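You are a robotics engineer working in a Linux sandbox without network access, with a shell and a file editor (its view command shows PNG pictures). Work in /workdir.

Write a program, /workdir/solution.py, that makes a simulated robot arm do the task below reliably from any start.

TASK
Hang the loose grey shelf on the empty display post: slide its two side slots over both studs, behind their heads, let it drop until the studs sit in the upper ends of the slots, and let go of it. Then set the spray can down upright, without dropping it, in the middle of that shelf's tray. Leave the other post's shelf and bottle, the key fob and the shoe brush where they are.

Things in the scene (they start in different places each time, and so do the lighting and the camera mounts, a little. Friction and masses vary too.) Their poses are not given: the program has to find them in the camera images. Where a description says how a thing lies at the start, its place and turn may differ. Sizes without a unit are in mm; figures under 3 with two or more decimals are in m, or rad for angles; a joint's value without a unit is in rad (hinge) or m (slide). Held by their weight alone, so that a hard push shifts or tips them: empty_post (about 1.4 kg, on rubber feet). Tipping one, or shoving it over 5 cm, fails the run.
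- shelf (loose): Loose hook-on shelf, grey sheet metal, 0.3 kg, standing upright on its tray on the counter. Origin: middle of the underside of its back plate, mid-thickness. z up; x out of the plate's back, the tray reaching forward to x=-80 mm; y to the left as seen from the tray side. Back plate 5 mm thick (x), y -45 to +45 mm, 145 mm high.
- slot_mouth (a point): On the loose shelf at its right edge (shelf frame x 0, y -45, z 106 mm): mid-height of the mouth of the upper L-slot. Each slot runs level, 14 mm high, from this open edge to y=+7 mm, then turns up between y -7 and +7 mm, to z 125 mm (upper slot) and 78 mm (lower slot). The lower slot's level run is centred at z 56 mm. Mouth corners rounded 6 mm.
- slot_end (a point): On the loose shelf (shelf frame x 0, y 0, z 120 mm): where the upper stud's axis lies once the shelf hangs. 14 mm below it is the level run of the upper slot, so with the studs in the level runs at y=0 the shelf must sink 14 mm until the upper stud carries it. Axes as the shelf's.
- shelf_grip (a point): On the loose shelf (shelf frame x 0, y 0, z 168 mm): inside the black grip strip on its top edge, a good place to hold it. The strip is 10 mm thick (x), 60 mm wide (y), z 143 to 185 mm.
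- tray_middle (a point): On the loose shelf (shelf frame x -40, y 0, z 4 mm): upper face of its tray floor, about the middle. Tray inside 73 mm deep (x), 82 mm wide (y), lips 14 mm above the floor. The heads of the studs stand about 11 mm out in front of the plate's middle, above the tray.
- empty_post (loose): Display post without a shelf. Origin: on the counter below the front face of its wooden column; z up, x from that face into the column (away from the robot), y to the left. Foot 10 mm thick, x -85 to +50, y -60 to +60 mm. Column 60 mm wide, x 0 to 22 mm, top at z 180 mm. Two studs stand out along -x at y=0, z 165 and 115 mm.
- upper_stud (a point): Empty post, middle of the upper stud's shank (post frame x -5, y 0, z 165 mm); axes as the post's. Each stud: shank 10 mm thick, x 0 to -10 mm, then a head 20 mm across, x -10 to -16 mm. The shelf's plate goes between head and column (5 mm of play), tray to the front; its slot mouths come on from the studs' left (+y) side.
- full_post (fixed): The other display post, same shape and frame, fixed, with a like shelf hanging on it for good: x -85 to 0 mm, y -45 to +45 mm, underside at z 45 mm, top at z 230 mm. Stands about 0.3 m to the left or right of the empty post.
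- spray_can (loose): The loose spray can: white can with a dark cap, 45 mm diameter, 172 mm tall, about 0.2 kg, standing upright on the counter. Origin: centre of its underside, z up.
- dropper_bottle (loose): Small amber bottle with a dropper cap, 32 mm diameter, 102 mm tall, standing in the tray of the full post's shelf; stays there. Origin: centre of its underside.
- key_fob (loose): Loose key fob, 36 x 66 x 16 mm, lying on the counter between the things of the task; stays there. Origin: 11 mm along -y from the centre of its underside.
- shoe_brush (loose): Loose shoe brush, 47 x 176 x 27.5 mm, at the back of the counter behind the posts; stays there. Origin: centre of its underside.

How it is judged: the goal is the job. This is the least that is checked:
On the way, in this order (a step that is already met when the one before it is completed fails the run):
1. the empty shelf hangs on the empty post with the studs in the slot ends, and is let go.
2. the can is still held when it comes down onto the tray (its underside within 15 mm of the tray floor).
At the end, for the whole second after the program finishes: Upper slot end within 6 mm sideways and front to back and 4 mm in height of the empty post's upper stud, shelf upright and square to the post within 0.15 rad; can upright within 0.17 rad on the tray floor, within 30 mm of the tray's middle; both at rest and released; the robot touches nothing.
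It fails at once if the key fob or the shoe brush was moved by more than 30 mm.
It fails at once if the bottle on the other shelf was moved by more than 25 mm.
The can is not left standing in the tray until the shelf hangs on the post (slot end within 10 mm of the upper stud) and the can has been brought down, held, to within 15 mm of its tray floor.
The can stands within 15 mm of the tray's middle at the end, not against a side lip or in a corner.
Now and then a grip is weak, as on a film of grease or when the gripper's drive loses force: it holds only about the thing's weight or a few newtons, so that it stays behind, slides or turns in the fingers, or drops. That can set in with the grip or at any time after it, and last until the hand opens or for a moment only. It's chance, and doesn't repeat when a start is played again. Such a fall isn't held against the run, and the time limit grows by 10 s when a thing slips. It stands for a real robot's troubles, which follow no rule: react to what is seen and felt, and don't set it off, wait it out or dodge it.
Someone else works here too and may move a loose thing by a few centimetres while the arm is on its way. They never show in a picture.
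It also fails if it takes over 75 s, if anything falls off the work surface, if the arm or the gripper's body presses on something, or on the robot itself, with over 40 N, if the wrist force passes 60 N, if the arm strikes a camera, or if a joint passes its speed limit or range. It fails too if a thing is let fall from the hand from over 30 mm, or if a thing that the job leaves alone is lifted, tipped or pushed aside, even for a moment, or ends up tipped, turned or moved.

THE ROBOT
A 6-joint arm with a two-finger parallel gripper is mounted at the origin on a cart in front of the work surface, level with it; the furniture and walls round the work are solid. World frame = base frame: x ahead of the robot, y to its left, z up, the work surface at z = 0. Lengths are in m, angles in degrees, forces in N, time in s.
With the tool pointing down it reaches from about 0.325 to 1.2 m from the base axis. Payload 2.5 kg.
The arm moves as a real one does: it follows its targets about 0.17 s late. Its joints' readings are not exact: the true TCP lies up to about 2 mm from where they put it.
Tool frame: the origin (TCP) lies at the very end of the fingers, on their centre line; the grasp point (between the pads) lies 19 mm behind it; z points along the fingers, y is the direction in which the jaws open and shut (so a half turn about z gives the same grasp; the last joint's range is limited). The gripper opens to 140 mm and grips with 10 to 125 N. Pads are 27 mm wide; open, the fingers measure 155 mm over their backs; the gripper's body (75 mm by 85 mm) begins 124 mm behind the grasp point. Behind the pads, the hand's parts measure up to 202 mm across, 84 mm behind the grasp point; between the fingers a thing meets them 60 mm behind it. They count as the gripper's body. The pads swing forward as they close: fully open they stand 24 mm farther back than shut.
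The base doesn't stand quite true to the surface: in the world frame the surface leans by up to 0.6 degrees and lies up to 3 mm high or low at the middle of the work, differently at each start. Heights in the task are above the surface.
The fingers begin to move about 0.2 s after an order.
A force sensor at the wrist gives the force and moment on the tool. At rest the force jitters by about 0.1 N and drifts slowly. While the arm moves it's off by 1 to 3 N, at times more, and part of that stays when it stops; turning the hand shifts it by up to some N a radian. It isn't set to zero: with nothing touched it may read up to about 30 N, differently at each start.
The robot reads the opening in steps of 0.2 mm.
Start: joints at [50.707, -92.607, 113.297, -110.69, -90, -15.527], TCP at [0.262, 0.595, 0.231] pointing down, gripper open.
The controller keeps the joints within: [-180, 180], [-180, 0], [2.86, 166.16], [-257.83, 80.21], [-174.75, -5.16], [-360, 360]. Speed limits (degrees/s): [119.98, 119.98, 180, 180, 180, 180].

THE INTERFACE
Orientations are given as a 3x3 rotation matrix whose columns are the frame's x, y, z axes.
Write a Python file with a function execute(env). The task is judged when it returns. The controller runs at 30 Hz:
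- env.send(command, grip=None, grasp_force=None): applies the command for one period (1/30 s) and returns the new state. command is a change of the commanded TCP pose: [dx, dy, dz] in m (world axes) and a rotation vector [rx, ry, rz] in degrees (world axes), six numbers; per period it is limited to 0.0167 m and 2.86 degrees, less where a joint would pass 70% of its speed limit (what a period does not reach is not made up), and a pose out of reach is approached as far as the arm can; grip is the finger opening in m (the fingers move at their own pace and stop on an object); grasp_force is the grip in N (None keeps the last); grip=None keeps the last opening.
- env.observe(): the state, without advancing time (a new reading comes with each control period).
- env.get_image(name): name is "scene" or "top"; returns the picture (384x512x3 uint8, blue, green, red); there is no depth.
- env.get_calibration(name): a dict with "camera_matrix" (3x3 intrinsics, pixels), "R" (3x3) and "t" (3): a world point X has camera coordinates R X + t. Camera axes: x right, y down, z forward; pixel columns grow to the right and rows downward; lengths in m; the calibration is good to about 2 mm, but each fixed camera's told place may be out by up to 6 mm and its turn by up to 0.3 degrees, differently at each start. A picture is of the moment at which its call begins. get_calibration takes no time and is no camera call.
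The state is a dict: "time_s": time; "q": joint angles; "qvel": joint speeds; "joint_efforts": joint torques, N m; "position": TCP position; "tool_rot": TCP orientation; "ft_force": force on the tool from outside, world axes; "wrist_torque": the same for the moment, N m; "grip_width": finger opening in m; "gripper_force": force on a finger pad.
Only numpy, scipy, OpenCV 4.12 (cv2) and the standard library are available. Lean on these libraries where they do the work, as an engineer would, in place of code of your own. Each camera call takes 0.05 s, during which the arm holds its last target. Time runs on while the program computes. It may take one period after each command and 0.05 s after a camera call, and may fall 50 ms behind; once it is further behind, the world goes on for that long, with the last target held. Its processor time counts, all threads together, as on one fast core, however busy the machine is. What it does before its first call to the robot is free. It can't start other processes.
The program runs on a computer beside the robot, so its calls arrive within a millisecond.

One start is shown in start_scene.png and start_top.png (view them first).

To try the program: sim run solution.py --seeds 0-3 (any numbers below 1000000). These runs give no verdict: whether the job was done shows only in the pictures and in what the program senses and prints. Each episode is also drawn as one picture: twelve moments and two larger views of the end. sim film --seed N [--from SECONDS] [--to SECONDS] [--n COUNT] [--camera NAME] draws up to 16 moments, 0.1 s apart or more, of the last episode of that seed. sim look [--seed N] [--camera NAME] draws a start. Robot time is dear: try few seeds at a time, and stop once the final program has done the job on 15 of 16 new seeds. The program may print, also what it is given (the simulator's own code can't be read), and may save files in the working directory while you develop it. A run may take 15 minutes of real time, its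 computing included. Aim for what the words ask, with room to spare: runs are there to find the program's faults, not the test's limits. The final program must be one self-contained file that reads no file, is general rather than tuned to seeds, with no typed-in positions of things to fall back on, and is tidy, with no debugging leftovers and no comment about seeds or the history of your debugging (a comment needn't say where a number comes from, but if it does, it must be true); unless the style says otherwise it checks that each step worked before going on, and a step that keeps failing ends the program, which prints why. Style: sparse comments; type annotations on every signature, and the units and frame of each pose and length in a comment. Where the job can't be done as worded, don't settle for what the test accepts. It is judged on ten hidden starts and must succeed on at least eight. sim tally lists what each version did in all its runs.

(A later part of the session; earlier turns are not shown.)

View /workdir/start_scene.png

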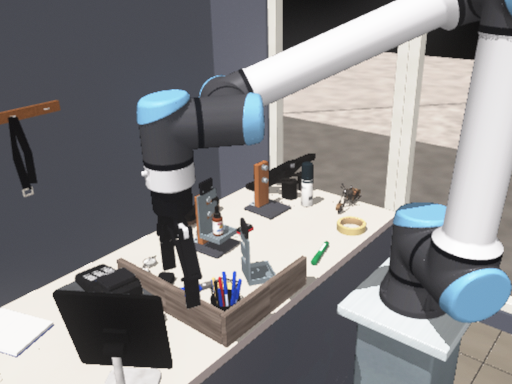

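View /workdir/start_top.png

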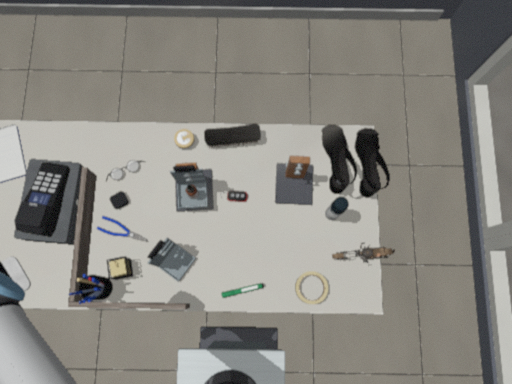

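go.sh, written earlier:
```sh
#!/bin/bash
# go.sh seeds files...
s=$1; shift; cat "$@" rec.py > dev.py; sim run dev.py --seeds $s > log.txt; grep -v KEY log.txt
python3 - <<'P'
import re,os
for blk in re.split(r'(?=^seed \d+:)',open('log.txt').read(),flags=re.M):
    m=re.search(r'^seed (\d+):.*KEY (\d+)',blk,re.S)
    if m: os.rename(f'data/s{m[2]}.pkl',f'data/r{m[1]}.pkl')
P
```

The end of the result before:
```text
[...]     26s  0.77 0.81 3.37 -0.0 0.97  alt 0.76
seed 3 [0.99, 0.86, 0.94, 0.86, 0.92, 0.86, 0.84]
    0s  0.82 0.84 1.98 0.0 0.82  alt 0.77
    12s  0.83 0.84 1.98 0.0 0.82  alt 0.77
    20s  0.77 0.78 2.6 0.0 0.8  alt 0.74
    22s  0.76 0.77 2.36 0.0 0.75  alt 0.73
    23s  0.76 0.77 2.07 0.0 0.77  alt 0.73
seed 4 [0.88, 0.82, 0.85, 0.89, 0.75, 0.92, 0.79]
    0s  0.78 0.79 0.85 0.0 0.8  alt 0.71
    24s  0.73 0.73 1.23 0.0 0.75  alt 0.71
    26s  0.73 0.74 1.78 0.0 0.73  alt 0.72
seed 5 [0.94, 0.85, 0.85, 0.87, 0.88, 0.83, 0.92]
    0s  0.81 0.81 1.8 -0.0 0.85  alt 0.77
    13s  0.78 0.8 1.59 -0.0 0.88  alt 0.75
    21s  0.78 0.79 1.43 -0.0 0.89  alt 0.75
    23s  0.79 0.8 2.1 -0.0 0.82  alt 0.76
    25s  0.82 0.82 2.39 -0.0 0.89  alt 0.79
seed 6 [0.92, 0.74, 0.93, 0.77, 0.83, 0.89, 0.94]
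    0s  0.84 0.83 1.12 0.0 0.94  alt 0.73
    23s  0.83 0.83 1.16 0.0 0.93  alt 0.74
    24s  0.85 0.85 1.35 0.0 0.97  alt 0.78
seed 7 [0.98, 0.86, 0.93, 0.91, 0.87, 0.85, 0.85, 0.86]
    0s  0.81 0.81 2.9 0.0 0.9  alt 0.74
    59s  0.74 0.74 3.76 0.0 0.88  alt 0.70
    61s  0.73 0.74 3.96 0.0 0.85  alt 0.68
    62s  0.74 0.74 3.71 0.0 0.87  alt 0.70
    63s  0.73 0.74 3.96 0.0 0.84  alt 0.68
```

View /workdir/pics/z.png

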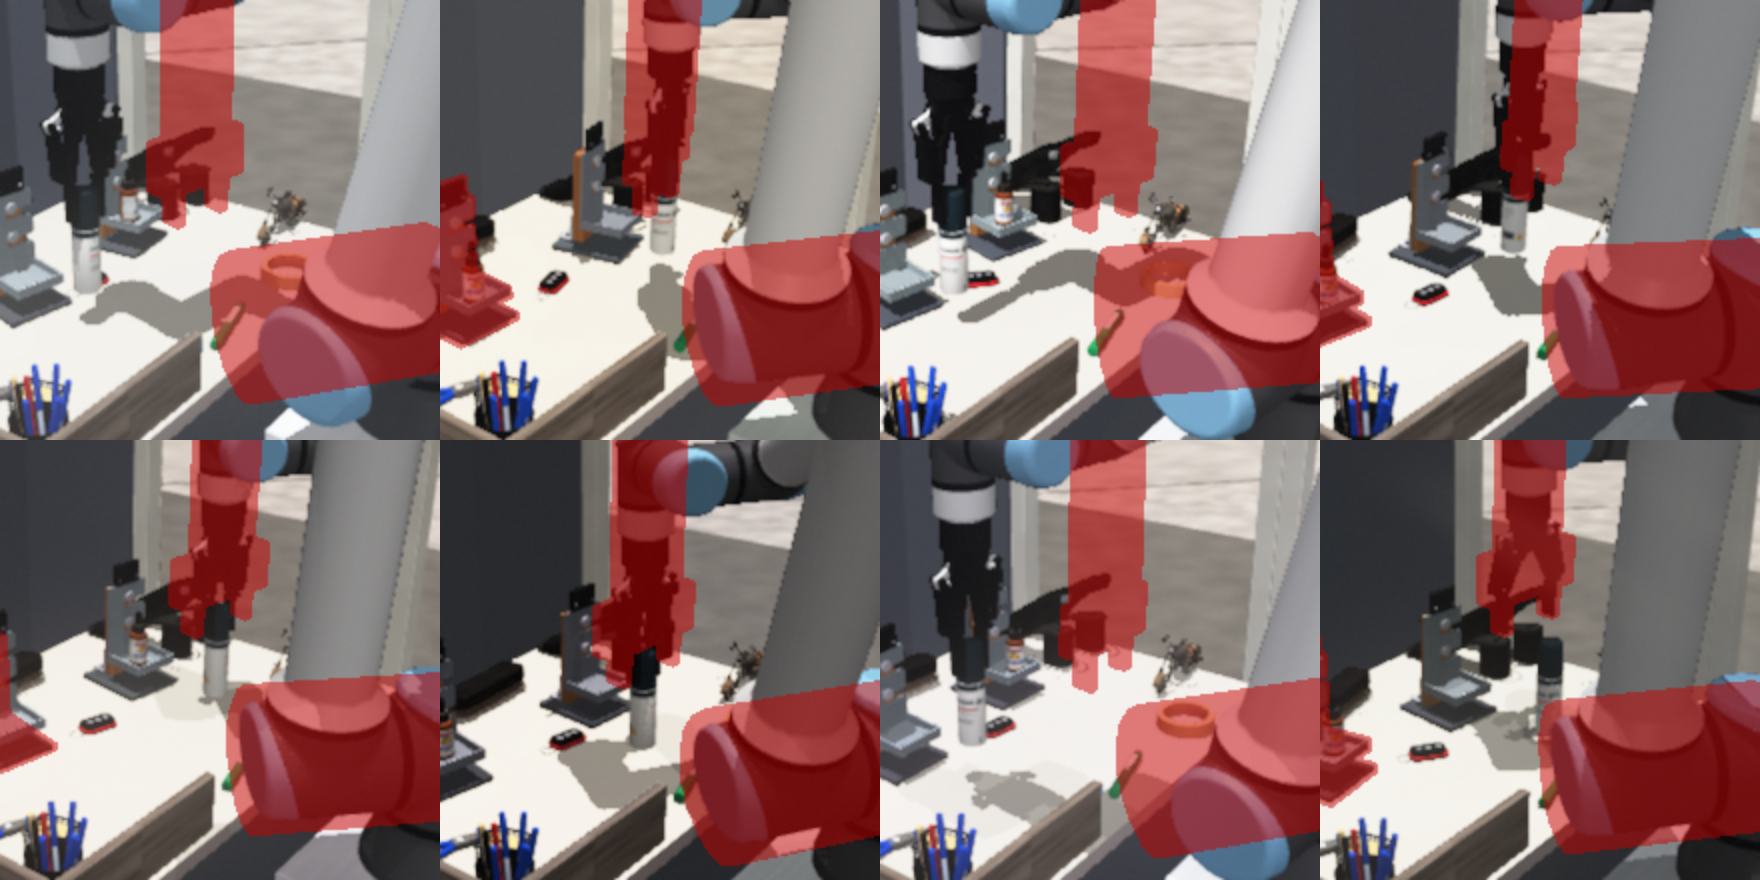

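```bash
cd /workdir; python3 - <<'E'
from ed import edit
s=open('p2.py').read()
a=s.index("    def misfit(");b=s.index("    def solve_all")
s=s[:a]+'''    def misfit(self, sighting: Sighting, values: Params) -> Array:
        name = sighting.view.picture.name
        pixels = self.camera(name, values).facing(sighting.thing.where(values)).project(sighting.points)
        return ((pixels * sighting.normals).sum(1) - values[name][6] - sighting.targets) / self.EDGE_SIGMA

    def solve(self, sightings: Sequence[Sighting], keys: Sequence[str]) -> None:
        """Adjust the named parameters to the sightings and the links, by reweighted least squares."""
        terms = self.links + [Link((s.view.picture.name, *s.thing.keys), partial(self.misfit, s), 0.5)
                              for s in sightings]
        terms = [term for term in terms if set(term.keys) & set(keys)]
        splits = np.cumsum([len(self.values[key]) for key in keys])[:-1]
        mean, sigma = (np.concatenate([self.priors[key][k] for key in keys]) for k in (0, 1))
        owner = np.repeat(keys, [len(self.values[key]) for key in keys])[sigma > 0]
        spread, unit = np.diag(sigma)[:, sigma > 0], np.eye(len(owner))

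        def unpack(point: Array) -> Params:
            return {**self.values, **dict(zip(keys, np.split(mean + spread @ point, splits)))}

        scaled = (np.concatenate([self.values[key] for key in keys]) - mean)[sigma > 0] / sigma[sigma > 0]
        nudged = [unpack(scaled + 1e-5 * step) for step in unit]
        errors = [term.error(self.values) for term in terms]
        blocks = [np.zeros((len(error), len(unit))) for error in errors]
        for term, error, block in zip(terms, errors, blocks):
            for column in np.flatnonzero(np.isin(owner, term.keys)):
                block[:, column] = (term.error(nudged[column]) - error) / 1e-5
        knees = np.repeat([term.knee for term in terms], [len(error) for error in errors])
        jacobian, error, step = np.vstack(blocks), np.concatenate(errors), np.zeros(len(unit))
        for _ in range(8):
            weighted = jacobian.T / (1 + ((error + jacobian @ step) / knees) ** 2)
            step = -np.linalg.solve(weighted @ jacobian + unit, weighted @ error + scaled)
        self.values = unpack(scaled + step)

'''+s[b:]
open('p2.py','w').write(s)
edit('p2.py',"self.links: list[tuple[tuple[str, ...], Callable[[Params], Array]]] = []","self.links: list[Link] = []",
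"(keys for keys, _ in self.links)","(link.keys for link in self.links)",
"class World:",'''@dataclass
class Link:
    """Errors, in standard deviations, that depend on the named parameters; past the knee they count less."""
    keys: tuple[str, ...]
    error: Callable[[Params], Array]
    knee: float


class World:''')
edit('p1.py',"from scipy.optimize import least_squares\n","")
edit('p3.py',"""            error = slip(values) / ((0.001, 0.0004, 0.003) if first else (0.0005, 0.0005, 0.002))
            return error / (1 + error ** 2 / 4) ** 0.35
""","""            return slip(values) / ((0.001, 0.0005, 0.003) if first else (0.0006, 0.0006, 0.002))
""","append(((*held.keys, *last.keys), stays_put))","append(Link((*held.keys, *last.keys), stays_put, 2.0))",
"append(((*held.keys, *post.keys), gap))","append(Link((*held.keys, *post.keys), gap, np.inf))",
"if score < score_before + 0.03 or (distance < 0.007 and","if score < score_before + 0.01 or (distance < 0.008 and")
E
OMP_NUM_THREADS=1 python3 t5.py | grep -A1 seed; ./go.sh 7-10 p1.py p2.py p3.py | grep -v "^    \[0.0\]"
```

```text
seed 0 [0.93, 0.89, 0.79, 0.84, 0.93, 0.86, 0.94, 0.9]
    0s  0.82 0.84 1.78 -0.0 0.88  alt 0.74
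--
seed 1 [0.9, 0.79, 0.9, 0.86, 0.91, 0.93, 0.82]
    0s  0.79 0.78 1.97 -0.0 0.81  alt 0.74
--
seed 2 [0.85, 0.79, 0.89, 0.91, 0.95, 0.87, 0.81, 0.9]
    0s  0.8 0.8 1.56 0.0 0.9  alt 0.70
--
seed 3 [0.99, 0.86, 0.93, 0.85, 0.92, 0.86, 0.84]
    0s  0.82 0.83 1.82 0.0 0.82  alt 0.77
--
seed 4 [0.89, 0.82, 0.85, 0.89, 0.77, 0.93, 0.8]
    0s  0.78 0.79 0.84 0.0 0.79  alt 0.71
--
seed 5 [0.95, 0.85, 0.85, 0.87, 0.88, 0.83, 0.91]
    0s  0.8 0.81 1.61 0.0 0.87  alt 0.77
--
seed 6 [0.92, 0.74, 0.93, 0.77, 0.84, 0.9, 0.96]
    0s  0.84 0.83 1.0 0.0 0.94  alt 0.73
--
seed 7 [0.97, 0.85, 0.93, 0.92, 0.89, 0.85, 0.83, 0.89]
    0s  0.82 0.81 2.55 0.0 0.91  alt 0.74
seed 7: ran (47.53 s, 0.88 s of it while the program computed)
  peaks (forces smoothed over 0.04 s; joint_speed as a share of its limit): {'wrist_N': 7.15, 'joint_speed': 0.49}
  printed:
    [3.6] recheck shelf 0.72 0.77 6.69 8.96 0.68
    [5.3] recheck shelf 0.72 0.77 6.8 9.12 0.7
    [6.2] held 0.77 [1 0] (0.8052423000335693, array([ 1, -3])) 8.0
    [6.2]     0.96 [-0.05  0.   -0.14  0.58  0.36 -0.05] [-0.01  0.01  0.23] [ 652.53 -143.85   -0.57]
    [7.2] weight 3.03
    [7.2] route inf
    [8.6] held 0.62 [ 0 -1] (0.6689140200614929, array([ 0, -1])) 4.0
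    [8.6]     0.81 [ 0.1   1.77  0.12  1.9  -0.28 -0.78] [-0.04 -0.04  0.2 ] [ 651.26 -142.47   -0.52]
    [8.6] recheck post 0.83 0.79 2.01 -1.34 0.82
    [8.6] route inf
    [10.2] held 0.72 [0 0] (0.71751868724823, array([0, 0])) 0.0
    [10.2]     0.9 [-0.05  0.36  0.13  2.44 -0.16 -0.56] [ 0.08 -0.03  0.06] [ 651.99 -143.49   -0.64]
    [10.2] recheck post 0.76 0.76 1.03 -0.03 0.94
    [12.2] touch [-2.55 64.03 58.67]
    [12.5] held 0.71 [0 0] (0.7122946977615356, array([0, 0])) 0.0
    [12.5]     0.85 [-0.03  0.24  0.14  2.86 -0.37 -0.35] [0.02 0.01 0.04] [ 652.07 -143.56   -0.67]
    [16.7] slide [-5.31 -2.89 58.66] [0.07 2.92 0.25]
    [18.5] sink 14.33
    [20.1] hung 0.76 [-0.06 -0.56  0.04 19.05 -1.15 -6.95]
    [22.6] recheck can 0.74 0.73 3.17 -0.0 0.9
    [24.6] recheck can 0.76 0.77 3.54 -0.0 0.96
    [25.2] held 0.7 [-1 -1] (0.7287501096725464, array([1, 0])) -4.0
    At 25.2 s, the can is not seen in the fingers.
    [25.6] held 0.71 [-1 -1] (0.7300856709480286, array([1, 0])) -4.0
    [25.6] aside False -3.24 [-200.74  -64.59    0.01] 0.47
    [30.9] relocate [0.86 0.84 0.71 0.71 0.7  0.84] [0.83 0.84 0.81 0.83 0.81 0.84] [-199.49  -65.43   -1.37] [-0.43 -0.47  6.86]
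    [30.9] recheck post 0.74 0.74 0.47 -1.02 0.79
    [34.4] recheck can 0.75 0.75 0.63 -0.0 0.9
    [36.4] recheck can 0.77 0.77 0.98 -0.0 0.96
    [37.0] held 0.71 [0 0] (0.7425775527954102, array([0, 0])) -4.0
    [37.0]     0.96 [ 0.   -0.82 -1.42  7.47 -0.07  0.  ] [ 0.    0.   -0.01] [ 652.04 -143.54   -0.62]
    [38.0] weight 2.23
    [38.0] route inf
    [39.4] held 0.74 [ 1 -1] (0.7374621629714966, array([ 1, -1])) 0.0
    [39.4]     0.73 [-0.09  0.24 -1.08 -1.13  0.4  -0.  ] [-0.13 -0.01  0.04] [ 652.03 -143.44   -0.68]
    [39.4] recheck post 0.75 0.74 0.69 -0.45 0.76
    [41.6] held 0.68 [ 0 -1] (0.6808499097824097, array([ 0, -1])) 0.0
    [41.6]     0.78 [ 0.02  0.15 -1.08 -1.49  0.11  0.  ] [ 0.04 -0.01 -0.03] [ 652.04 -143.44   -0.69]
    [44.5] down [-0.39 -0.1  -2.93]
    [46.2] end 0.73 0.7 [ -4.76   2.95  -0.92 -13.34 -23.22   0.  ]
    The shelf hangs on the post and the can stands in its tray.
seed 8: ran (63.64 s, 1.43 s of it while the program computed)
  peaks (forces smoothed over 0.04 s; joint_speed as a share of its limit): {'wrist_N': 5.52, 'joint_speed': 0.52}; upsets: ['shelf was moved 16 mm at 2.8 s']
  printed:
    [3.0] recheck shelf 0.74 0.41 15.58 -0.88 0.87
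    The shelf has moved by 16 mm.
    [3.7] recheck shelf 0.72 0.72 0.15 -0.21 0.87
    [5.5] recheck shelf 0.69 0.69 0.26 -0.23 0.88
    [6.4] held 0.69 [ 0 -1] (0.6945257186889648, array([ 0, -1])) 0.0
    [6.4]     0.88 [-0.03  0.08  0.36  0.72  0.24 -0.53] [ 0.22 -0.08  0.24] [644.08 191.4    0.34]
    [7.3] weight 3.13
    [7.3] route inf
    [8.8] held 0.59 [ 0 -1] (0.5890680551528931, array([ 0, -1])) 0.0
    [8.8]     0.75 [ 0.02 -0.07  0.5   0.98  0.18  0.16] [ 0.18 -0.08 -0.01] [643.91 191.37   0.35]
    [8.8] recheck post 0.78 0.79 1.72 1.39 0.92
    [8.8] route inf
    [11.4] held 0.62 [0 0] (0.6154173016548157, array([0, 0])) 0.0
    [11.4]     0.94 [ 0.02  0.05  0.75  1.05 -0.18 -0.74] [ 0.02 -0.14 -0.03] [643.8  191.3    0.35]
    [11.4] recheck post 0.76 0.77 1.1 0.24 0.96
    [13.4] touch [-2.85 63.99 58.62]
    [13.7] held 0.65 [0 0] (0.6492009162902832, array([0, 0])) 0.0
    [13.7]     0.87 [-0.    0.06  0.78  1.28 -0.33 -0.8 ] [-0.   -0.03  0.03] [643.86 191.28   0.32]
    [18.1] slide [-5.32 -4.19 58.66] [ 0.13  2.34 -0.14]
    [20.0] sink 14.83
    [21.5] hung 0.75 [ -0.06  -1.71  -0.57  -1.3  -13.61   0.17]
    [24.3] recheck can 0.75 0.77 2.47 -0.0 0.98
    [26.3] recheck can 0.68 0.76 2.52 -0.0 0.95
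    [26.9] held 0.58 [-1  0] (0.6736056208610535, array([0, 0])) -4.0
    [26.9]    slipped [  0.48   2.02 -12.22]
    At 26.9 s, the can has moved in the fingers.
    [27.4] held 0.56 [-1  1] (0.6433163285255432, array([ 1, -1])) -8.0
    [27.4]    slipped [-0.36 -0.19 -5.21]
    [27.4] aside False -3.45 [-273.17 -330.89   -1.8 ] 1.07
    [32.6] relocate [0.89 0.82 0.8  0.72 0.72 0.88] [0.87 0.85 0.85 0.85 0.77 0.85] [-275.8  -331.1    -0.55] [-0.31  0.24 90.  ]
    [32.6] recheck post 0.73 0.72 0.93 -0.16 0.83
    [36.0] recheck can 0.77 0.78 1.56 -0.0 0.95
    [38.0] recheck can 0.68 0.7 1.38 -0.0 0.97
    [38.6] held 0.54 [-1  1] (0.6349698901176453, array([1, 3])) -13.0
    [38.6]    slipped [  -7.53   10.4  -229.22]
    At 38.6 s, the can has moved in the fingers.
    [39.1] held 0.65 [0 0] (0.6541731953620911, array([0, 0])) 0.0
    [39.1]     0.43 [   0.      2.68  -12.22 -154.56    0.18   -0.02] [-0.    0.01 -0.02] [643.57 191.34   0.53]
    [39.1] aside False -3.35 [-256.91 -331.42  -11.05] 8.98
    [44.6] relocate [0.86 0.84 0.78 0.73 0.72 0.87] [0.86 0.85 0.86 0.86 0.78 0.85] [-274.55 -331.96    1.2 ] [-0.92  0.51 89.98]
    [44.6] recheck post 0.73 0.72 0.91 -0.17 0.82
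    [48.0] recheck can 0.8 0.8 3.58 -0.0 0.96
    [49.9] recheck can 0.72 0.76 3.52 -0.0 0.98
    [50.6] held 0.58 [-2  0] (0.650841236114502, array([1, 0])) -13.0
    [50.6]    slipped [  0.13   2.76 -38.18]
    At 50.6 s, the can has moved in the fingers.
    [51.0] held 0.62 [-1 -1] (0.6395264863967896, array([0, 3])) -8.0
    [51.0] aside False -4.04 [-269.01 -332.25   -1.43] 2.72
    [56.3] relocate [0.89 0.82 0.79 0.73 0.72 0.88] [0.86 0.86 0.84 0.84 0.76 0.85] [-274.24 -331.8    -0.63] [-0.41  0.1  90.  ]
    [56.3] recheck post 0.73 0.72 0.92 -0.16 0.83
    [59.6] recheck can 0.78 0.8 1.4 -0.0 0.97
    [61.6] recheck can 0.72 0.77 1.26 -0.0 0.98
    [62.2] held 0.56 [-2  2] (0.6339356303215027, array([0, 3])) -4.0
    [62.2]    slipped [ 1.76 16.45 12.83]
    At 62.2 s, the can has moved in the fingers.
    Giving up: after 4 tries, the can has moved in the fingers.
seed 9: ran (38.28 s, 0.95 s of it while the program computed)
  peaks (forces smoothed over 0.04 s; joint_speed as a share of its limit): {'wrist_N': 6.54, 'joint_speed': 0.38}; upsets: ['shelf was moved 22 mm at 3.0 s']
  printed:
    [3.3] recheck shelf 0.85 0.36 22.23 0.35 0.87
    The shelf has moved by 22 mm.
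    [4.1] recheck shelf 0.85 0.85 0.1 0.11 0.87
    [5.8] recheck shelf 0.85 0.85 0.12 0.1 0.86
    [6.7] held 0.88 [-1 -1] (0.8798109292984009, array([-1, -1])) 0.0
    [6.7]     0.88 [-0.05 -0.69  0.42 -1.12 -0.61 -0.26] [-0.03 -0.06 -0.35] [ 680.46 -114.66   -0.62]
    [7.7] weight 2.53
    [7.7] route inf
    [9.9] held 0.74 [-2  0] (0.7428590655326843, array([-2,  0])) 0.0
    [9.9]     0.84 [-0.04  2.46  0.28 -1.61 -0.29  0.91] [-0.04 -0.   -0.2 ] [ 680.6  -117.78   -0.65]
    [9.9] recheck post 0.8 0.81 2.12 -0.12 0.93
    [9.9] route inf
    [12.5] held 0.74 [ 0 -1] (0.7595244646072388, array([ 1, -1])) 4.0
    [12.5]     0.85 [-0.09  2.44  0.2  -1.04  0.11 -0.46] [0.04 0.06 0.05] [ 680.8  -117.77   -0.61]
    [12.5] recheck post 0.71 0.65 2.54 -0.2 0.98
    [14.6] touch [-2.66 64.13 58.75]
    [14.9] held 0.72 [ 0 -1] (0.7166856527328491, array([ 0, -1])) 0.0
    [14.9]     0.81 [ 0.06  2.27  0.53 -0.46 -0.7  -0.62] [ 0.05 -0.2   0.02] [ 680.64 -117.67   -0.59]
    [19.2] slide [-5.17 -3.42 58.76] [0.09 2.41 0.56]
    [20.9] sink 13.91
    [22.5] hung 0.86 [  0.03   0.81   1.3    1.13 -15.84  -8.52]
    [25.1] recheck can 0.83 0.84 1.76 -0.0 0.98
    [27.0] recheck can 0.84 0.85 1.86 -0.0 0.98
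    [27.7] held 0.85 [0 0] (0.8477548956871033, array([0, 0])) 0.0
    [27.7]     0.98 [ 0.07  0.13 -0.59 -0.06  0.26  0.01] [-0.03  0.15  0.03] [ 680.97 -118.03   -0.78]
    [28.6] weight 1.95
    [28.6] route inf
    [30.2] held 0.75 [0 0] (0.7493647336959839, array([0, 0])) 0.0
    [30.2]     0.8 [ 0.    0.26 -0.76 -0.67  0.13  0.02] [-0.03  0.06 -0.13] [ 681.01 -118.04   -0.82]
    [30.2] recheck post 0.81 0.81 2.21 -1.1 0.91
    [32.5] held 0.79 [ 0 -1] (0.789852499961853, array([ 0, -1])) 0.0
    [32.5]     0.86 [-0.04  0.48 -0.78 -0.66  0.42  0.06] [-0.09  0.    0.03] [ 680.99 -118.01   -0.86]
    [35.3] down [-0.04  0.15 -1.6 ]
    [36.9] end 0.79 0.75 [-2.78  4.45 -0.39 -2.45 -3.53  0.  ]
    The shelf hangs on the post and the can stands in its tray.
seed 10: ran (38.22 s, 1.13 s of it while the program computed)
  peaks (forces smoothed over 0.04 s; joint_speed as a share of its limit): {'wrist_N': 9.05, 'joint_speed': 0.35}
  printed:
    [3.3] recheck shelf 0.77 0.77 0.37 -0.34 0.88
    [5.1] recheck shelf 0.78 0.78 0.24 -0.37 0.86
    [6.0] held 0.74 [0 0] (0.7440154552459717, array([0, 0])) 0.0
    [6.0]     0.84 [ 0.    0.01 -0.17  0.97 -0.47 -0.57] [ 0.07 -0.01  0.28] [659.69 117.58   0.76]
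    [6.9] weight 3.25
    [6.9] route inf
    [9.0] held 0.63 [ 0 -1] (0.6360945105552673, array([-1, -3])) 13.0
    [9.0]     0.72 [ 0.04  0.87  0.01  0.5  -0.75  0.95] [ 0.06 -0.13 -0.23] [658.68 117.37   0.74]
    [9.0] recheck post 0.77 0.77 1.29 0.38 0.93
    [9.0] route inf
    [10.9] held 0.76 [0 0] (0.7646940350532532, array([0, 0])) 0.0
    [10.9]     0.84 [-0.01  0.46  0.17 -0.57  0.02  0.03] [ 0.06 -0.09 -0.21] [659.04 117.52   0.78]
    [10.9] recheck post 0.78 0.77 1.34 -0.46 0.98
    [13.1] touch [-2.18 63.92 58.65]
    [13.4] held 0.75 [0 0] (0.7484933137893677, array([0, 0])) 0.0
    [13.4]     0.85 [-0.01  0.47  0.19 -0.35 -0.32  0.2 ] [-0.02  0.    0.05] [659.08 117.5    0.77]
    [17.7] slide [-5.37 -3.32 58.67] [ 0.21  3.52 -0.58]
    [19.5] sink 14.43
    [21.0] hung 0.87 [  0.    -0.85  -0.31   4.86 -14.85   4.71]
    [23.8] recheck can 0.83 0.83 1.66 0.0 0.92
    [25.7] recheck can 0.81 0.82 2.2 0.0 0.9
    [26.4] held 0.75 [ 0 -3] (0.750438928604126, array([ 0, -3])) 0.0
    [26.4]     0.87 [ 0.1  -0.09 -0.74  0.15 -0.01 -0.  ] [ 0.06  0.15 -0.07] [659.41 117.07   0.59]
    [27.3] weight 1.48
    [27.3] route inf
    [30.6] held 0.8 [0 1] (0.802560031414032, array([0, 1])) 0.0
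    [30.6]     0.77 [ 0.15 -0.7  -0.82  0.18 -0.79  0.02] [ 0.13  0.04 -0.01] [659.48 116.96   0.69]
    [30.6] recheck post 0.78 0.78 0.42 -0.09 0.87
    [32.9] held 0.76 [0 1] (0.7635568380355835, array([0, 1])) 0.0
    [32.9]     0.72 [-0.02 -0.55 -0.8   0.34 -0.36  0.07] [-0.05  0.02  0.05] [659.48 116.96   0.7 ]
    [35.2] down [-0.02 -0.12  3.64]
    [36.9] end 0.8 0.77 [ -2.45   1.86  -0.47 -10.44 -31.1    0.  ]
    The shelf hangs on the post and the can stands in its tray.
seed 7 drawn, picture: /workdir/pics/film_26_7.png
seed 8 drawn, picture: /workdir/pics/film_26_8.png
seed 9 drawn, picture: /workdir/pics/film_26_9.png
seed 10 drawn, picture: /workdir/pics/film_26_10.png
4 run
```

```bash
cd /workdir; cat > t6.py <<'E'
exec(open('off.py').read())
tiles=[]
for s,ts in ((8,(26.2,26.8,38.5)),(7,(25.1,39.3,41.5)),(10,(26.3,30.5,32.8)),(9,(27.6,30.1,32.4))):
    L,J=load(s); del J.things['shelf']
    for t in ts:
        n,st,im=[x for x in L['im'] if x[1]['time_s']>=t][0]; J.arm.state=st
        P=Picture('scene',im,J.world.camera('scene')); v=J.view(P)
        T=J.arm.tcp()@inv(pose((0,0,.12))@JAWS_ALONG_X); c=v.camera.facing(T); u0,v0=(c.project(np.array([0,0,.1]))-(25,45)).astype(int)
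        o=cv2.resize(im[v0:v0+85,u0:u0+50],None,fx=6,fy=6,interpolation=cv2.INTER_NEAREST); h=cv2.resize(v.hidden[v0:v0+85,u0:u0+50],None,fx=6,fy=6,interpolation=cv2.INTER_NEAREST)
        cv2.drawContours(o,cv2.findContours(h,cv2.RETR_LIST,cv2.CHAIN_APPROX_NONE)[0],-1,(0,0,255))
        for q in c.project(outline(c,CAN,1.5)[0]): cv2.circle(o,tuple(((q-(u0,v0)+.5)*6).astype(int)),1,(0,255,0),-1)
        tiles.append(o)
cv2.imwrite('pics/z.png',np.vstack([np.hstack(tiles[:6]),np.hstack(tiles[6:])]))
E
OMP_NUM_THREADS=1 python3 t6.py; python3 plot.py 10 25 37
```

View /workdir/pics/z.png

View /workdir/pics/p.png

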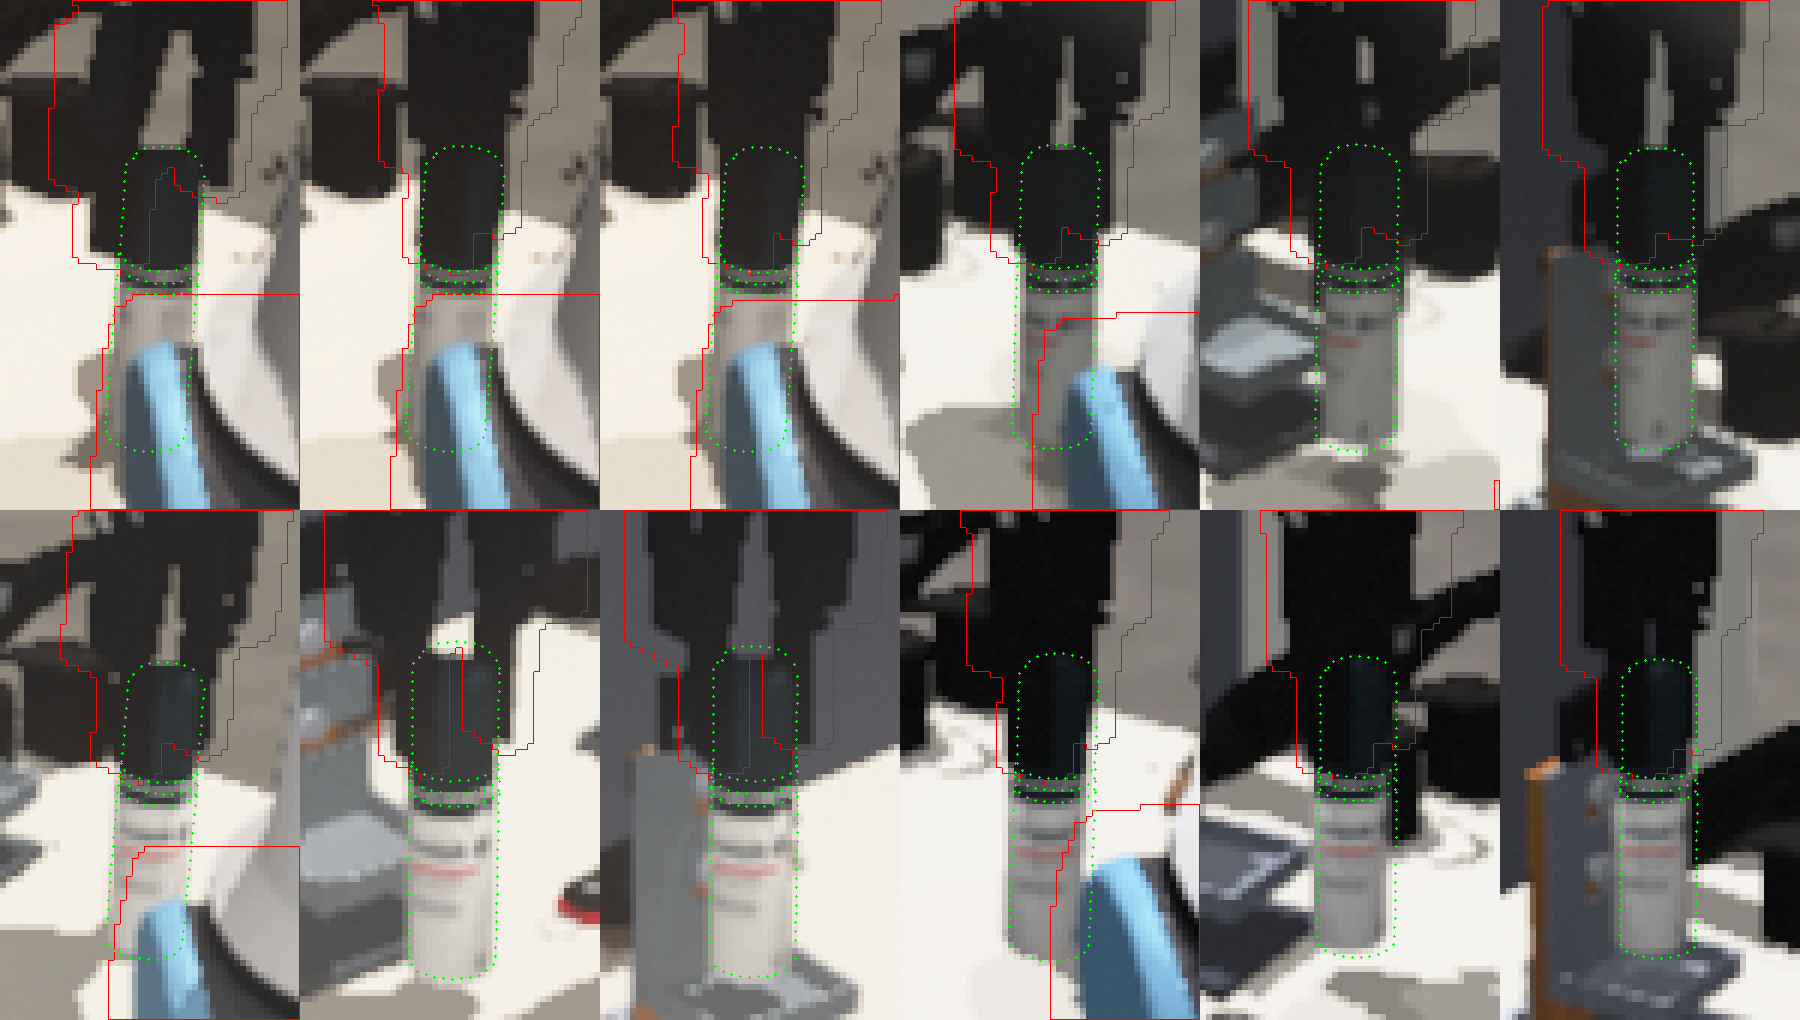

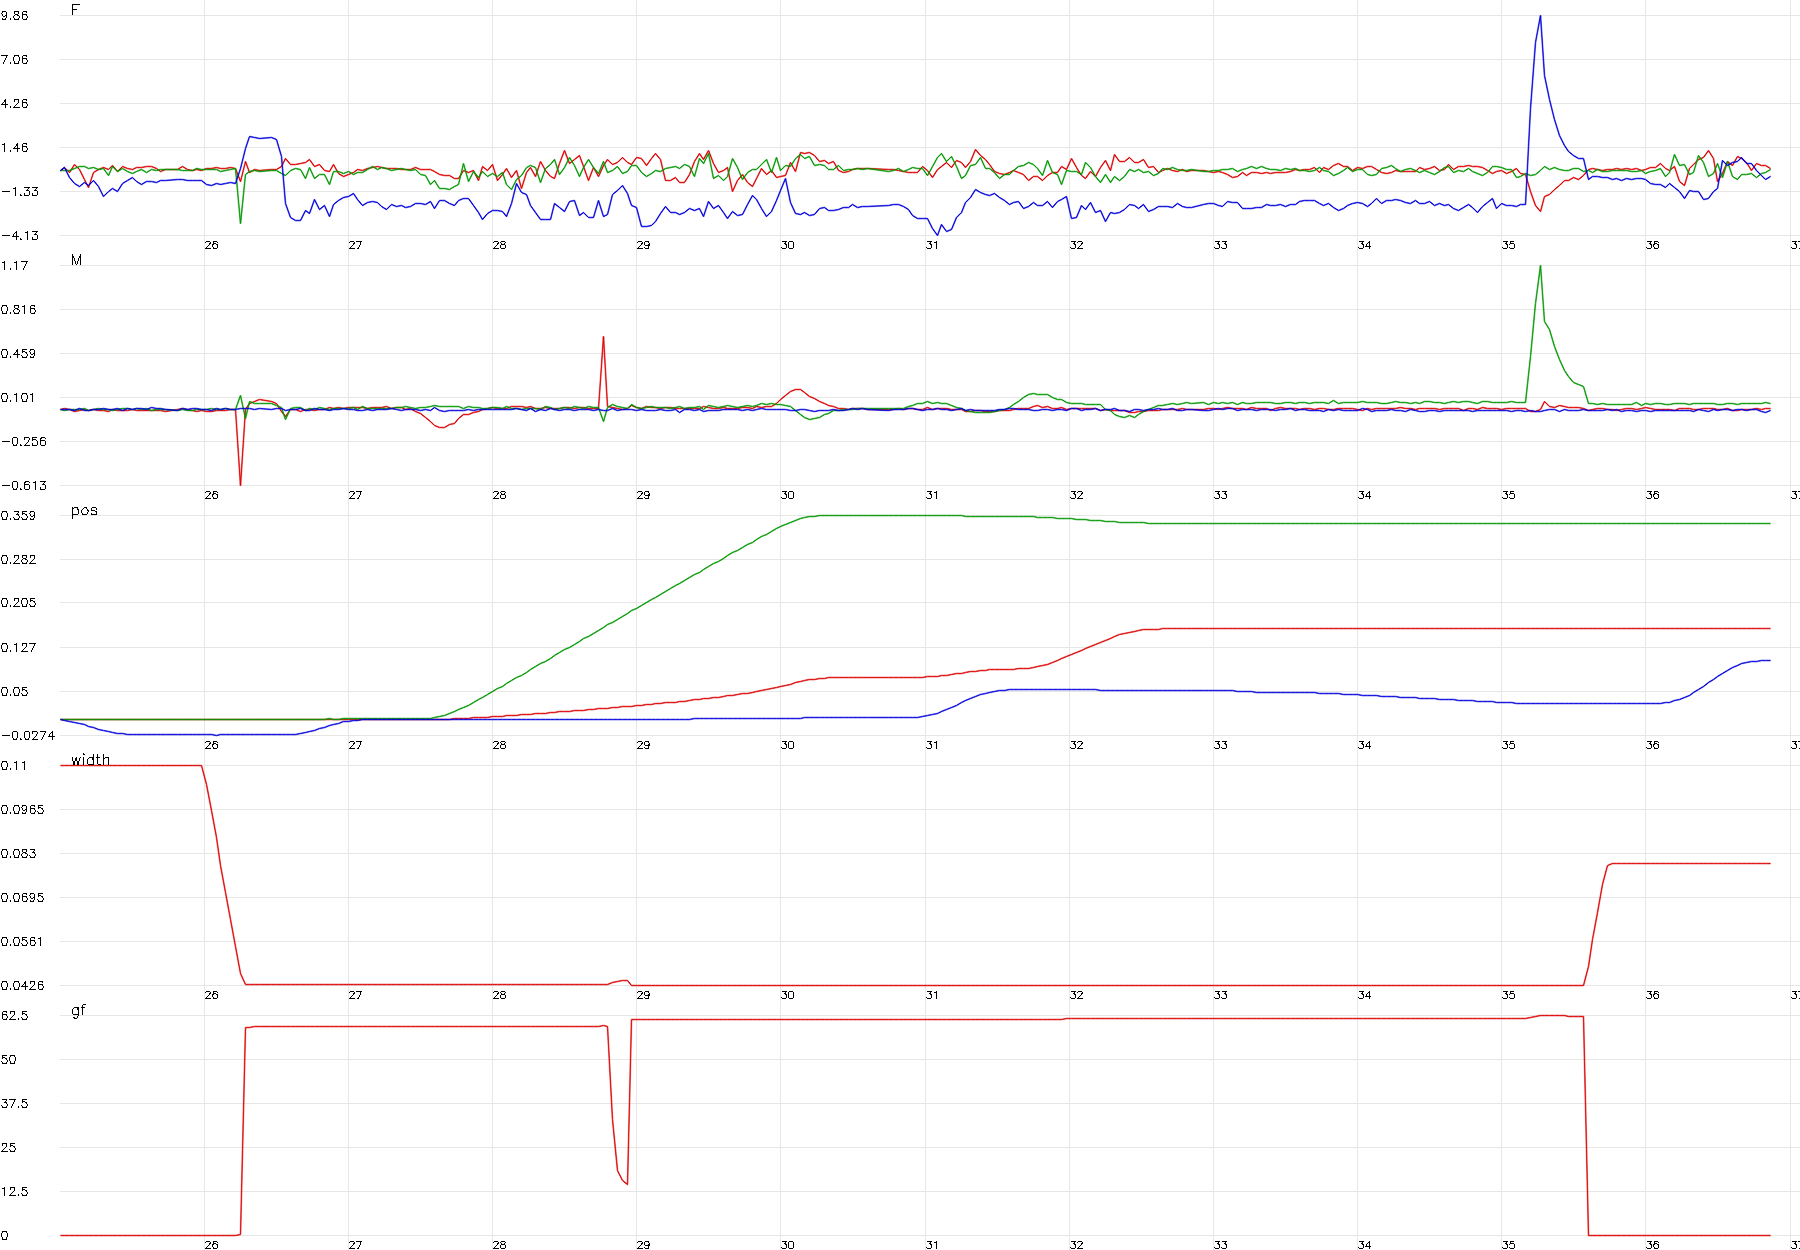

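```bash
cd /workdir; python3 - <<'E'
import pickle,numpy as np
for s in (1,4,6,7,8,9,10):
    L=pickle.load(open(f'data/r{s}.pkl','rb')); im=[st for n,st,i in L['im'] if n=='scene']
    print(s,[(round(st['time_s']),round(st['q'][5]),round(st['ft_force'][2]-im[0]['ft_force'][2],1)) for st in im[1:9]].__repr__().replace('np.float64',''))
from ed import edit
edit('p1.py',"SHOULDER = [rod(BLACK, 92, (0, 265), (0, 181), axis=1)]  # the arm's, in the base frame turned by the first joint",
"# The arm's shoulder, in the base frame turned by the first joint.\nSHOULDER = [rod(BLACK, 77, (0, 258), (0, 181), axis=1), rod(BLACK, 110, (0, 225), (0, 181), axis=1)]")
s=open('p3.py').read()
a=s.index("    def track_held");b=s.index("    def in_hand")
s=s[:a]+'''    def follow_hand(self, load: Load) -> Link:
        """Give the load a new pose in the fingers; the link says how far it has slipped (y, z, turn about x)."""
        world, last, tcp = self.world, self.things[load.name], self.arm.tcp()
        carried = np.eye(4) if self.seen_from is None else tcp @ inv(self.seen_from)
        held = world.add(load.look.model, None, tcp @ self.grasp, (0.0005, 0.02, 0.02, 0.2, 0.004, 0.004), load.pivot)

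        def slip(values: Params) -> Array:
            step = inv(pose(load.pivot)) @ inv(held.where(values)) @ carried @ last.where(values) @ pose(load.pivot)
            return np.r_[step[1:3, 3], step[2, 1] if load is SHELF_LOAD else -step[1, 2]] / SLIP_SIGMA

        world.values[held.keys[0]][1:4] = slip(world.values) * SLIP_SIGMA
        self.things[load.name], self.seen_from = held, tcp
        return Link((*held.keys, *last.keys), slip, 2.0)

    def track_held(self, load: Load, picture: Picture, just_gripped: bool = False) -> None:
        """See how the load sits in the fingers; as the arm knows where those are, this refines the cameras."""
        world, model, link = self.world, load.look.model, self.follow_hand(load)
        held, view = self.things[load.name], self.view(picture, load.name)
        key, expected = held.keys[0], self.at(load.name)
        score, shift = view.match(model, expected, 3)

        def slipped() -> bool:
            return bool((abs(link.error(world.values)) * SLIP_SIGMA > (0.008, 0.007, 0.04)).any())

        if not just_gripped:
            rolls = np.radians((0, -4, 4, -8, 8, -13, 13, -19, 19, -26, 26, -34, 34))
            others = [view.match(model, expected @ about(load.pivot, (roll, 0, 0)), 14) for roll in rolls]
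            best = int(np.argmax([other for other, _ in others]))
            dbg('held', score, shift, others[best], np.degrees(rolls[best]))
            if others[best][0] > max(score + 0.07, GOOD_MATCH):
                unslipped = world.values[key].copy()
                world.values[key][3] += rolls[best]
                (sighting,) = world.fit(held, [view], [others[best][1]])
                dbg('   slipped', sighting.support, link.error(world.values) * SLIP_SIGMA * 1000)
                if slipped() and sighting.support > 0.6:
                    raise Setback(f"the {load.name} has moved in the fingers")
                world.values[key] = unslipped
        world.links.append(link)
        sighting = Sighting(held, view)
        world.measure(sighting, 2.5, shift)
        if score > 0.5:
            world.absorb([sighting])
        dbg('   ', score, sighting.support, world.values[key] * 1000, link.error(world.values) * SLIP_SIGMA * 1000, self.at('post')[:3, 3] * 1000)
        if not just_gripped and (score < 0.4 or slipped()):
            raise Setback(f"the {load.name} is not seen where it was in the fingers")

'''+s[b:]
open('p3.py','w').write(s)
edit('p3.py',"step[2, 1] if load is SHELF_LOAD else -step[1, 2]]","-step[1, 2]]",
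"TRIES = 4","SLIP_SIGMA = np.array([0.0007, 0.0006, 0.002])  # play of a firmly held thing: shift (y, z) and turn about x\nTRIES = 4",
"        self.track_held(load, self.picture())\n\n    def borne","""        if load is SHELF_LOAD:
            self.track_held(load, self.picture(), just_gripped=True)
        else:  # The arm's shoulder may hide the can here.
            self.world.links.append(self.follow_hand(load))

    def borne""",
"> load.weight / 2","> 0.4 * load.weight",
"        self.put(load, self.upright(load, 0.0), 0.08, limit=15.0)\n","        if tilt_of(self.held_pose(load)) > 0.07:\n            self.put(load, self.upright(load, 0.0), 0.08, limit=15.0)\n")
s=open('rec.py').read()
s=s.replace("        r = s.e.send(c,","""        if INJ.get('t') is not None and s.t >= INJ['t']:
            if 'w' not in INJ: INJ['w'] = s.e.observe()['grip_width']; INJ['t0'] = s.t; print('INJECT', round(s.t, 2))
            if grip: INJ['t'] = None
            elif s.t - INJ['t0'] < INJ['dur']: grip = INJ['w'] + 0.003
            else: grip = 0.0; INJ['t'] = None
        r = s.e.send(c,""")
s=s.replace("class _Rec:","""INJ = {}
def inject(method, nth, delay, dur):
    f = getattr(Job, method); n = [0]
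    def g(self, *a, **k):
        n[0] += 1
        if n[0] == nth: INJ.update(t=self.arm.state['time_s'] + delay, dur=dur)
        return f(self, *a, **k)
    setattr(Job, method, g)
class _Rec:""")
open('rec.py','w').write(s)
s=open('go.sh').read().replace('rec.py > dev.py;','rec.py > dev.py; echo "$INJ" >> dev.py;')
open('go.sh','w').write(s)
E
F='grep -v -e ^....\[0.0\] -e route -e drawn'
INJ="inject('slide_on',1,1.2,9)" ./go.sh 8 p1.py p2.py p3.py | $F;  INJ="inject('touch_column',1,0.8,9)" ./go.sh 11 p1.py p2.py p3.py | $F; INJ="inject('carry',1,0.8,9)" ./go.sh 12 p1.py p2.py p3.py | $F
```

```text
1 [(2, -96, (-0.0)), (4, -96, (-0.2)), (4, -96, (2.7)), (8, 25, (-3.8)), (10, 51, (-3.6)), (13, 52, (-3.7)), (21, 47, (0.1)), (23, -48, (0.0))]
4 [(3, -81, (0.3)), (5, -81, (0.2)), (6, -81, (4.5)), (9, -148, (-3.2)), (12, -255, (-2.6)), (14, -256, (-2.6)), (22, -261, (0.3)), (24, -211, (0.1))]
6 [(3, -105, (0.1)), (4, -105, (0.1)), (5, -105, (-1.4)), (9, 86, (-3.1)), (10, 96, (-3.0)), (13, 96, (-3.1)), (21, 90, (0.4)), (23, -33, (-0.2))]
7 [(4, -148, (0.1)), (5, -148, (0.0)), (6, -148, (1.5)), (9, -131, (-2.9)), (10, -106, (-3.2)), (13, -106, (-3.0)), (20, -111, (0.3)), (23, -37, (0.1))]
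8 [(3, -29, (-0.1)), (4, -27, (0.0)), (6, -27, (0.1)), (6, -27, (1.9)), (9, -12, (-3.0)), (11, 91, (-3.3)), (14, 90, (-3.1)), (22, 84, (0.0))]
9 [(3, -106, (-0.1)), (4, -108, (-0.1)), (6, -108, (-0.0)), (7, -108, (0.1)), (10, -196, (-2.4)), (12, -297, (-2.6)), (15, -297, (-2.3)), (23, -302, (0.0))]
10 [(3, -12, (-0.0)), (5, -12, (-0.1)), (6, -12, (1.5)), (9, 47, (-3.3)), (11, 100, (-3.4)), (13, 99, (-3.4)), (21, 94, (0.2)), (24, 143, (-0.1))]
seed 8: ran (23.7 s, 1.33 s of it while the program computed)
  peaks (forces smoothed over 0.04 s; joint_speed as a share of its limit): {'wrist_N': 5.66, 'joint_speed': 0.4}; upsets: ['shelf was moved 16 mm at 2.7 s']
  printed:
    [3.0] recheck shelf 0.74 0.41 15.58 -0.86 0.87
    The shelf has moved by 16 mm.
    [3.7] recheck shelf 0.72 0.72 0.2 -0.27 0.88
    [5.5] recheck shelf 0.69 0.69 0.29 -0.27 0.88
    [6.3]     0.69 0.89 [-0.03  0.1   0.38  0.58  0.23 -0.55] [ 0.16 -0.12 -0.08] [644.12 191.38   0.32]
    [7.3] weight 3.11
    [8.7] held 0.6 [ 0 -1] (0.5958239436149597, array([ 0, -1])) 0.0
    [8.7]     0.6 0.75 [ 0.02 -0.01  0.53  0.81 -0.    0.11] [ 0.22 -0.06 -0.01] [643.92 191.27   0.35]
    [8.7] recheck post 0.78 0.78 1.71 1.35 0.92
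    [11.3] held 0.61 [0 0] (0.6102465391159058, array([0, 0])) 0.0
    [11.3]     0.61 0.95 [ 0.03  0.06  0.79  0.91 -0.16 -0.77] [ 0.04 -0.15  0.03] [643.85 191.21   0.34]
    [11.3] recheck post 0.77 0.76 1.27 0.35 0.96
    [13.4] touch [-3.11 63.98 58.68]
    [13.7] held 0.65 [0 0] (0.6549417972564697, array([0, 0])) 0.0
    [13.7]     0.65 0.87 [ 0.01  0.05  0.87  1.18 -0.38 -0.75] [ 0.01 -0.06 -0.02] [643.9  191.19   0.3 ]
    INJECT 15.56
    [15.9] slide [-5.09 28.9  58.88] [-0.04  1.22  2.73]
    At 16.0 s, the grip gave way.
    [16.4] held 0.3 [ 1 -1] (0.41200557351112366, array([-12,   9])) -19.0
    [16.4]     0.3 0.17 [0.   0.02 0.77 1.   0.   0.  ] [0. 0. 0.] [643.4  191.37   0.4 ]
    [16.4] aside False 0.01 [-5.14 31.06 58.95] 0.12
    [21.8] relocate [0.65 0.63 0.6  0.6  0.59 0.65] [0.44 0.47 0.47 0.51 0.46 0.53] [-47.1   17.82   7.69] [-8.81 -3.84 93.99]
    Giving up: the shelf is nowhere to be seen upright.
1 run
seed 11: ran (53.79 s, 2.26 s of it while the program computed)
  peaks (forces smoothed over 0.04 s; joint_speed as a share of its limit): {'wrist_N': 6.54, 'joint_speed': 0.5}
  printed:
    [3.5] recheck shelf 0.83 0.83 0.41 1.07 0.83
    [5.3] recheck shelf 0.84 0.85 0.13 0.84 0.83
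    [6.1]     0.82 0.79 [ 0.08  0.24 -1.    0.85 -0.15  0.09] [-0.04  0.18 -0.09] [652.6  149.71  -1.21]
    [7.1] weight 2.62
    [9.3] held 0.78 [ 1 -1] (0.7752923369407654, array([ 1, -1])) 0.0
    [9.3]     0.78 0.74 [-0.19 -3.9  -1.1  -0.23  2.56 -0.08] [-0.25  0.05 -0.17] [655.68 153.49  -1.16]
    [9.3] recheck post 0.72 0.72 0.72 0.27 0.96
    [11.6] held 0.75 [0 0] (0.747596800327301, array([0, 0])) 0.0
    [11.6]     0.75 0.85 [-0.1  -3.77 -1.56 -2.76  1.49  0.02] [-0.13  0.3   0.34] [656.14 153.42  -0.97]
    [11.6] recheck post 0.84 0.82 2.21 -0.11 0.95
    INJECT 12.41
    At 12.8 s, the grip gave way.
    [13.2] held 0.45 [-3  3] (0.6450440883636475, array([-4, 14])) 0.0
    [13.2]    slipped 0.46 [-13.78  35.79 -10.42]
    [13.2]     0.45 0.22 [ 0.   -3.77 -1.56 -2.76  0.    0.  ] [ 0.  0. -0.] [656.14 153.42  -0.97]
    [13.2] aside False 0.13 [-8.67 63.94 58.98] 0.33
    [16.7] relocate [0.78 0.75 0.69 0.68 0.68 0.67] [0.8  0.8  0.61 0.8  0.69 0.8 ] [-6.69 68.34  7.82] [-10.88   0.22 -11.32]
    [16.7] recheck post 0.83 0.82 1.23 0.08 0.94
    [19.7] recheck shelf 0.82 0.82 0.05 0.45 0.9
    [21.5] recheck shelf 0.82 0.82 0.35 0.49 0.92
    [22.4]     0.8 0.9 [-0.02 -1.21 -1.21 11.45  0.38  0.18] [-0.    0.01 -0.  ] [656.2  153.4   -0.83]
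    [23.4] weight 2.58
    [24.2] held 0.78 [0 0] (0.7771604657173157, array([0, 0])) 0.0
    [24.2]     0.78 0.93 [ 0.03 -0.83 -1.25 10.47  0.06  0.09] [-0.18 -0.03 -0.05] [656.2  153.44  -0.95]
    [24.2] recheck post 0.83 0.81 1.65 0.01 0.93
    [25.5] held 0.77 [0 0] (0.7720892429351807, array([0, 0])) 0.0
    [25.5]     0.77 0.9 [ 0.06 -0.7  -1.06 10.26  0.02 -0.25] [-0.07 -0.1   0.  ] [656.21 153.45  -0.97]
    [25.5] recheck post 0.85 0.82 2.0 0.21 0.92
    [27.8] touch [-0.13 63.9  58.66]
    [28.1] held 0.78 [0 0] (0.7821163535118103, array([0, 0])) 0.0
    [28.1]     0.78 0.88 [ 0.02 -0.58 -0.93 10.4   0.17 -0.14] [-0.08 -0.03 -0.05] [656.24 153.46  -0.93]
    [32.5] slide [-5.24 -3.09 58.71] [ 0.11  3.24 -0.4 ]
    [34.2] sink 14.05
    [35.8] hung 0.88 [ 0.02 -0.84 -0.3   0.89 -6.98  0.04]
    [38.6] recheck can 0.8 0.8 1.58 -0.0 0.88
    [40.5] recheck can 0.78 0.79 1.85 -0.0 0.87
    [42.1] weight 1.93
    [45.6] held 0.8 [0 0] (0.8059319853782654, array([1, 0])) -4.0
    [45.6]     0.8 0.84 [ 0.14  0.08 -1.21 -0.53 -0.74 -0.04] [-0.02  0.26  0.19] [657.9  152.09  -1.24]
    [45.6] recheck post 0.85 0.83 0.79 0.17 0.9
    [47.8] held 0.82 [0 0] (0.8267586827278137, array([0, 0])) -4.0
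    [47.8]     0.82 0.78 [ 0.14 -0.34 -1.58 -1.45 -0.41 -0.04] [0.12 0.09 0.24] [657.97 151.97  -1.24]
    [50.8] down [-0.29 -0.1  -2.88]
    [52.4] end 0.87 0.77 [ -2.23   1.61  -0.43  -5.85 -39.64   0.  ]
    The shelf hangs on the post and the can stands in its tray.
1 run
seed 12: ran (49.34 s, 1.07 s of it while the program computed)
  peaks (forces smoothed over 0.04 s; joint_speed as a share of its limit): {'wrist_N': 9.07, 'joint_speed': 0.46}
  printed:
    [3.2] recheck shelf 0.84 0.84 0.23 0.07 0.88
    [5.0] recheck shelf 0.86 0.86 0.2 0.01 0.91
    [5.8]     0.81 0.93 [ 0.07  0.48 -0.64  0.17 -0.73  0.04] [-0.09  0.13  0.03] [ 692.45 -176.51    1.58]
    [6.8] weight 2.58
    INJECT 7.59
    At 8.0 s, the hand met something on its way.
    [8.4] held 0.55 [-2  3] (0.7602203488349915, array([-2,  7])) 0.0
    [8.4]    slipped 0.84 [ 9.9  26.36 -9.52]
    [8.4] aside False 0.19 [-174.81  129.46    1.19] 0.33
    [12.5] relocate [0.8  0.77 0.76 0.67 0.66 0.78] [0.79 0.79 0.79 0.79 0.6  0.79] [-172.26  125.34   -0.47] [ -0.21   0.03 102.51]
    [12.5] recheck post 0.73 0.73 1.74 0.54 0.85
    [16.1] recheck shelf 0.76 0.76 0.63 1.04 0.85
    [17.9] recheck shelf 0.77 0.77 0.84 1.16 0.86
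    [18.8]     0.73 0.87 [-0.01 -1.27 -0.93  4.73  0.16  0.16] [ 0.    0.01 -0.03] [ 692.51 -176.4     1.65]
    [19.7] weight 2.69
    [20.7] held 0.72 [0 0] (0.7241548895835876, array([0, 0])) 0.0
    [20.7]     0.72 0.77 [-0.05 -0.7  -0.43  3.6  -0.2   0.45] [-0.03 -0.1   0.01] [ 692.34 -176.65    1.7 ]
    [20.7] recheck post 0.47 0.47 0.11 0.04 0.97
    [23.2] held 0.69 [0 0] (0.6889663338661194, array([0, 0])) 0.0
    [23.2]     0.69 0.81 [-0.01 -0.82 -0.42  4.37  0.03 -0.23] [-0.01  0.   -0.03] [ 692.42 -176.64    1.72]
    [23.2] recheck post 0.79 0.79 1.92 0.28 0.9
    [25.3] touch [-1.73 64.07 58.72]
    [25.6] held 0.67 [0 0] (0.6705708503723145, array([0, 0])) 0.0
    [25.6]     0.67 0.78 [-0.01 -0.93 -0.35  5.37 -0.22 -0.19] [ 0.01 -0.02 -0.03] [ 692.44 -176.62    1.74]
    [29.8] slide [-5.26 -3.21 58.72] [0.06 2.24 0.14]
    [31.6] sink 14.42
    [33.2] hung 0.81 [ -0.01  -0.18   0.08  10.88  -4.92 -12.09]
    [35.8] recheck can 0.8 0.8 1.13 -0.0 0.93
    [37.8] recheck can 0.82 0.82 1.47 -0.0 0.91
    [39.3] weight 2.38
    [41.2] held 0.74 [ 0 -1] (0.7373068332672119, array([ 0, -1])) 0.0
    [41.2]     0.74 0.79 [ 0.06 -0.09 -0.53 -0.35  0.01 -0.01] [0.06 0.08 0.13] [ 693.07 -177.41    1.59]
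    [41.2] recheck post 0.73 0.74 0.81 -0.9 0.79
    [43.4] held 0.73 [0 0] (0.7298543453216553, array([0, 0])) 0.0
    [43.4]     0.73 0.84 [ 0.   -0.02 -0.7  -0.26  0.49  0.  ] [-0.03  0.05 -0.05] [ 693.09 -177.43    1.55]
    [46.4] down [-0.42  0.1  -2.03]
    [48.0] end 0.72 0.75 [-4.19  3.63 -0.63 -3.2  -9.54  0.  ]
    The shelf hangs on the post and the can stands in its tray.
1 run
```

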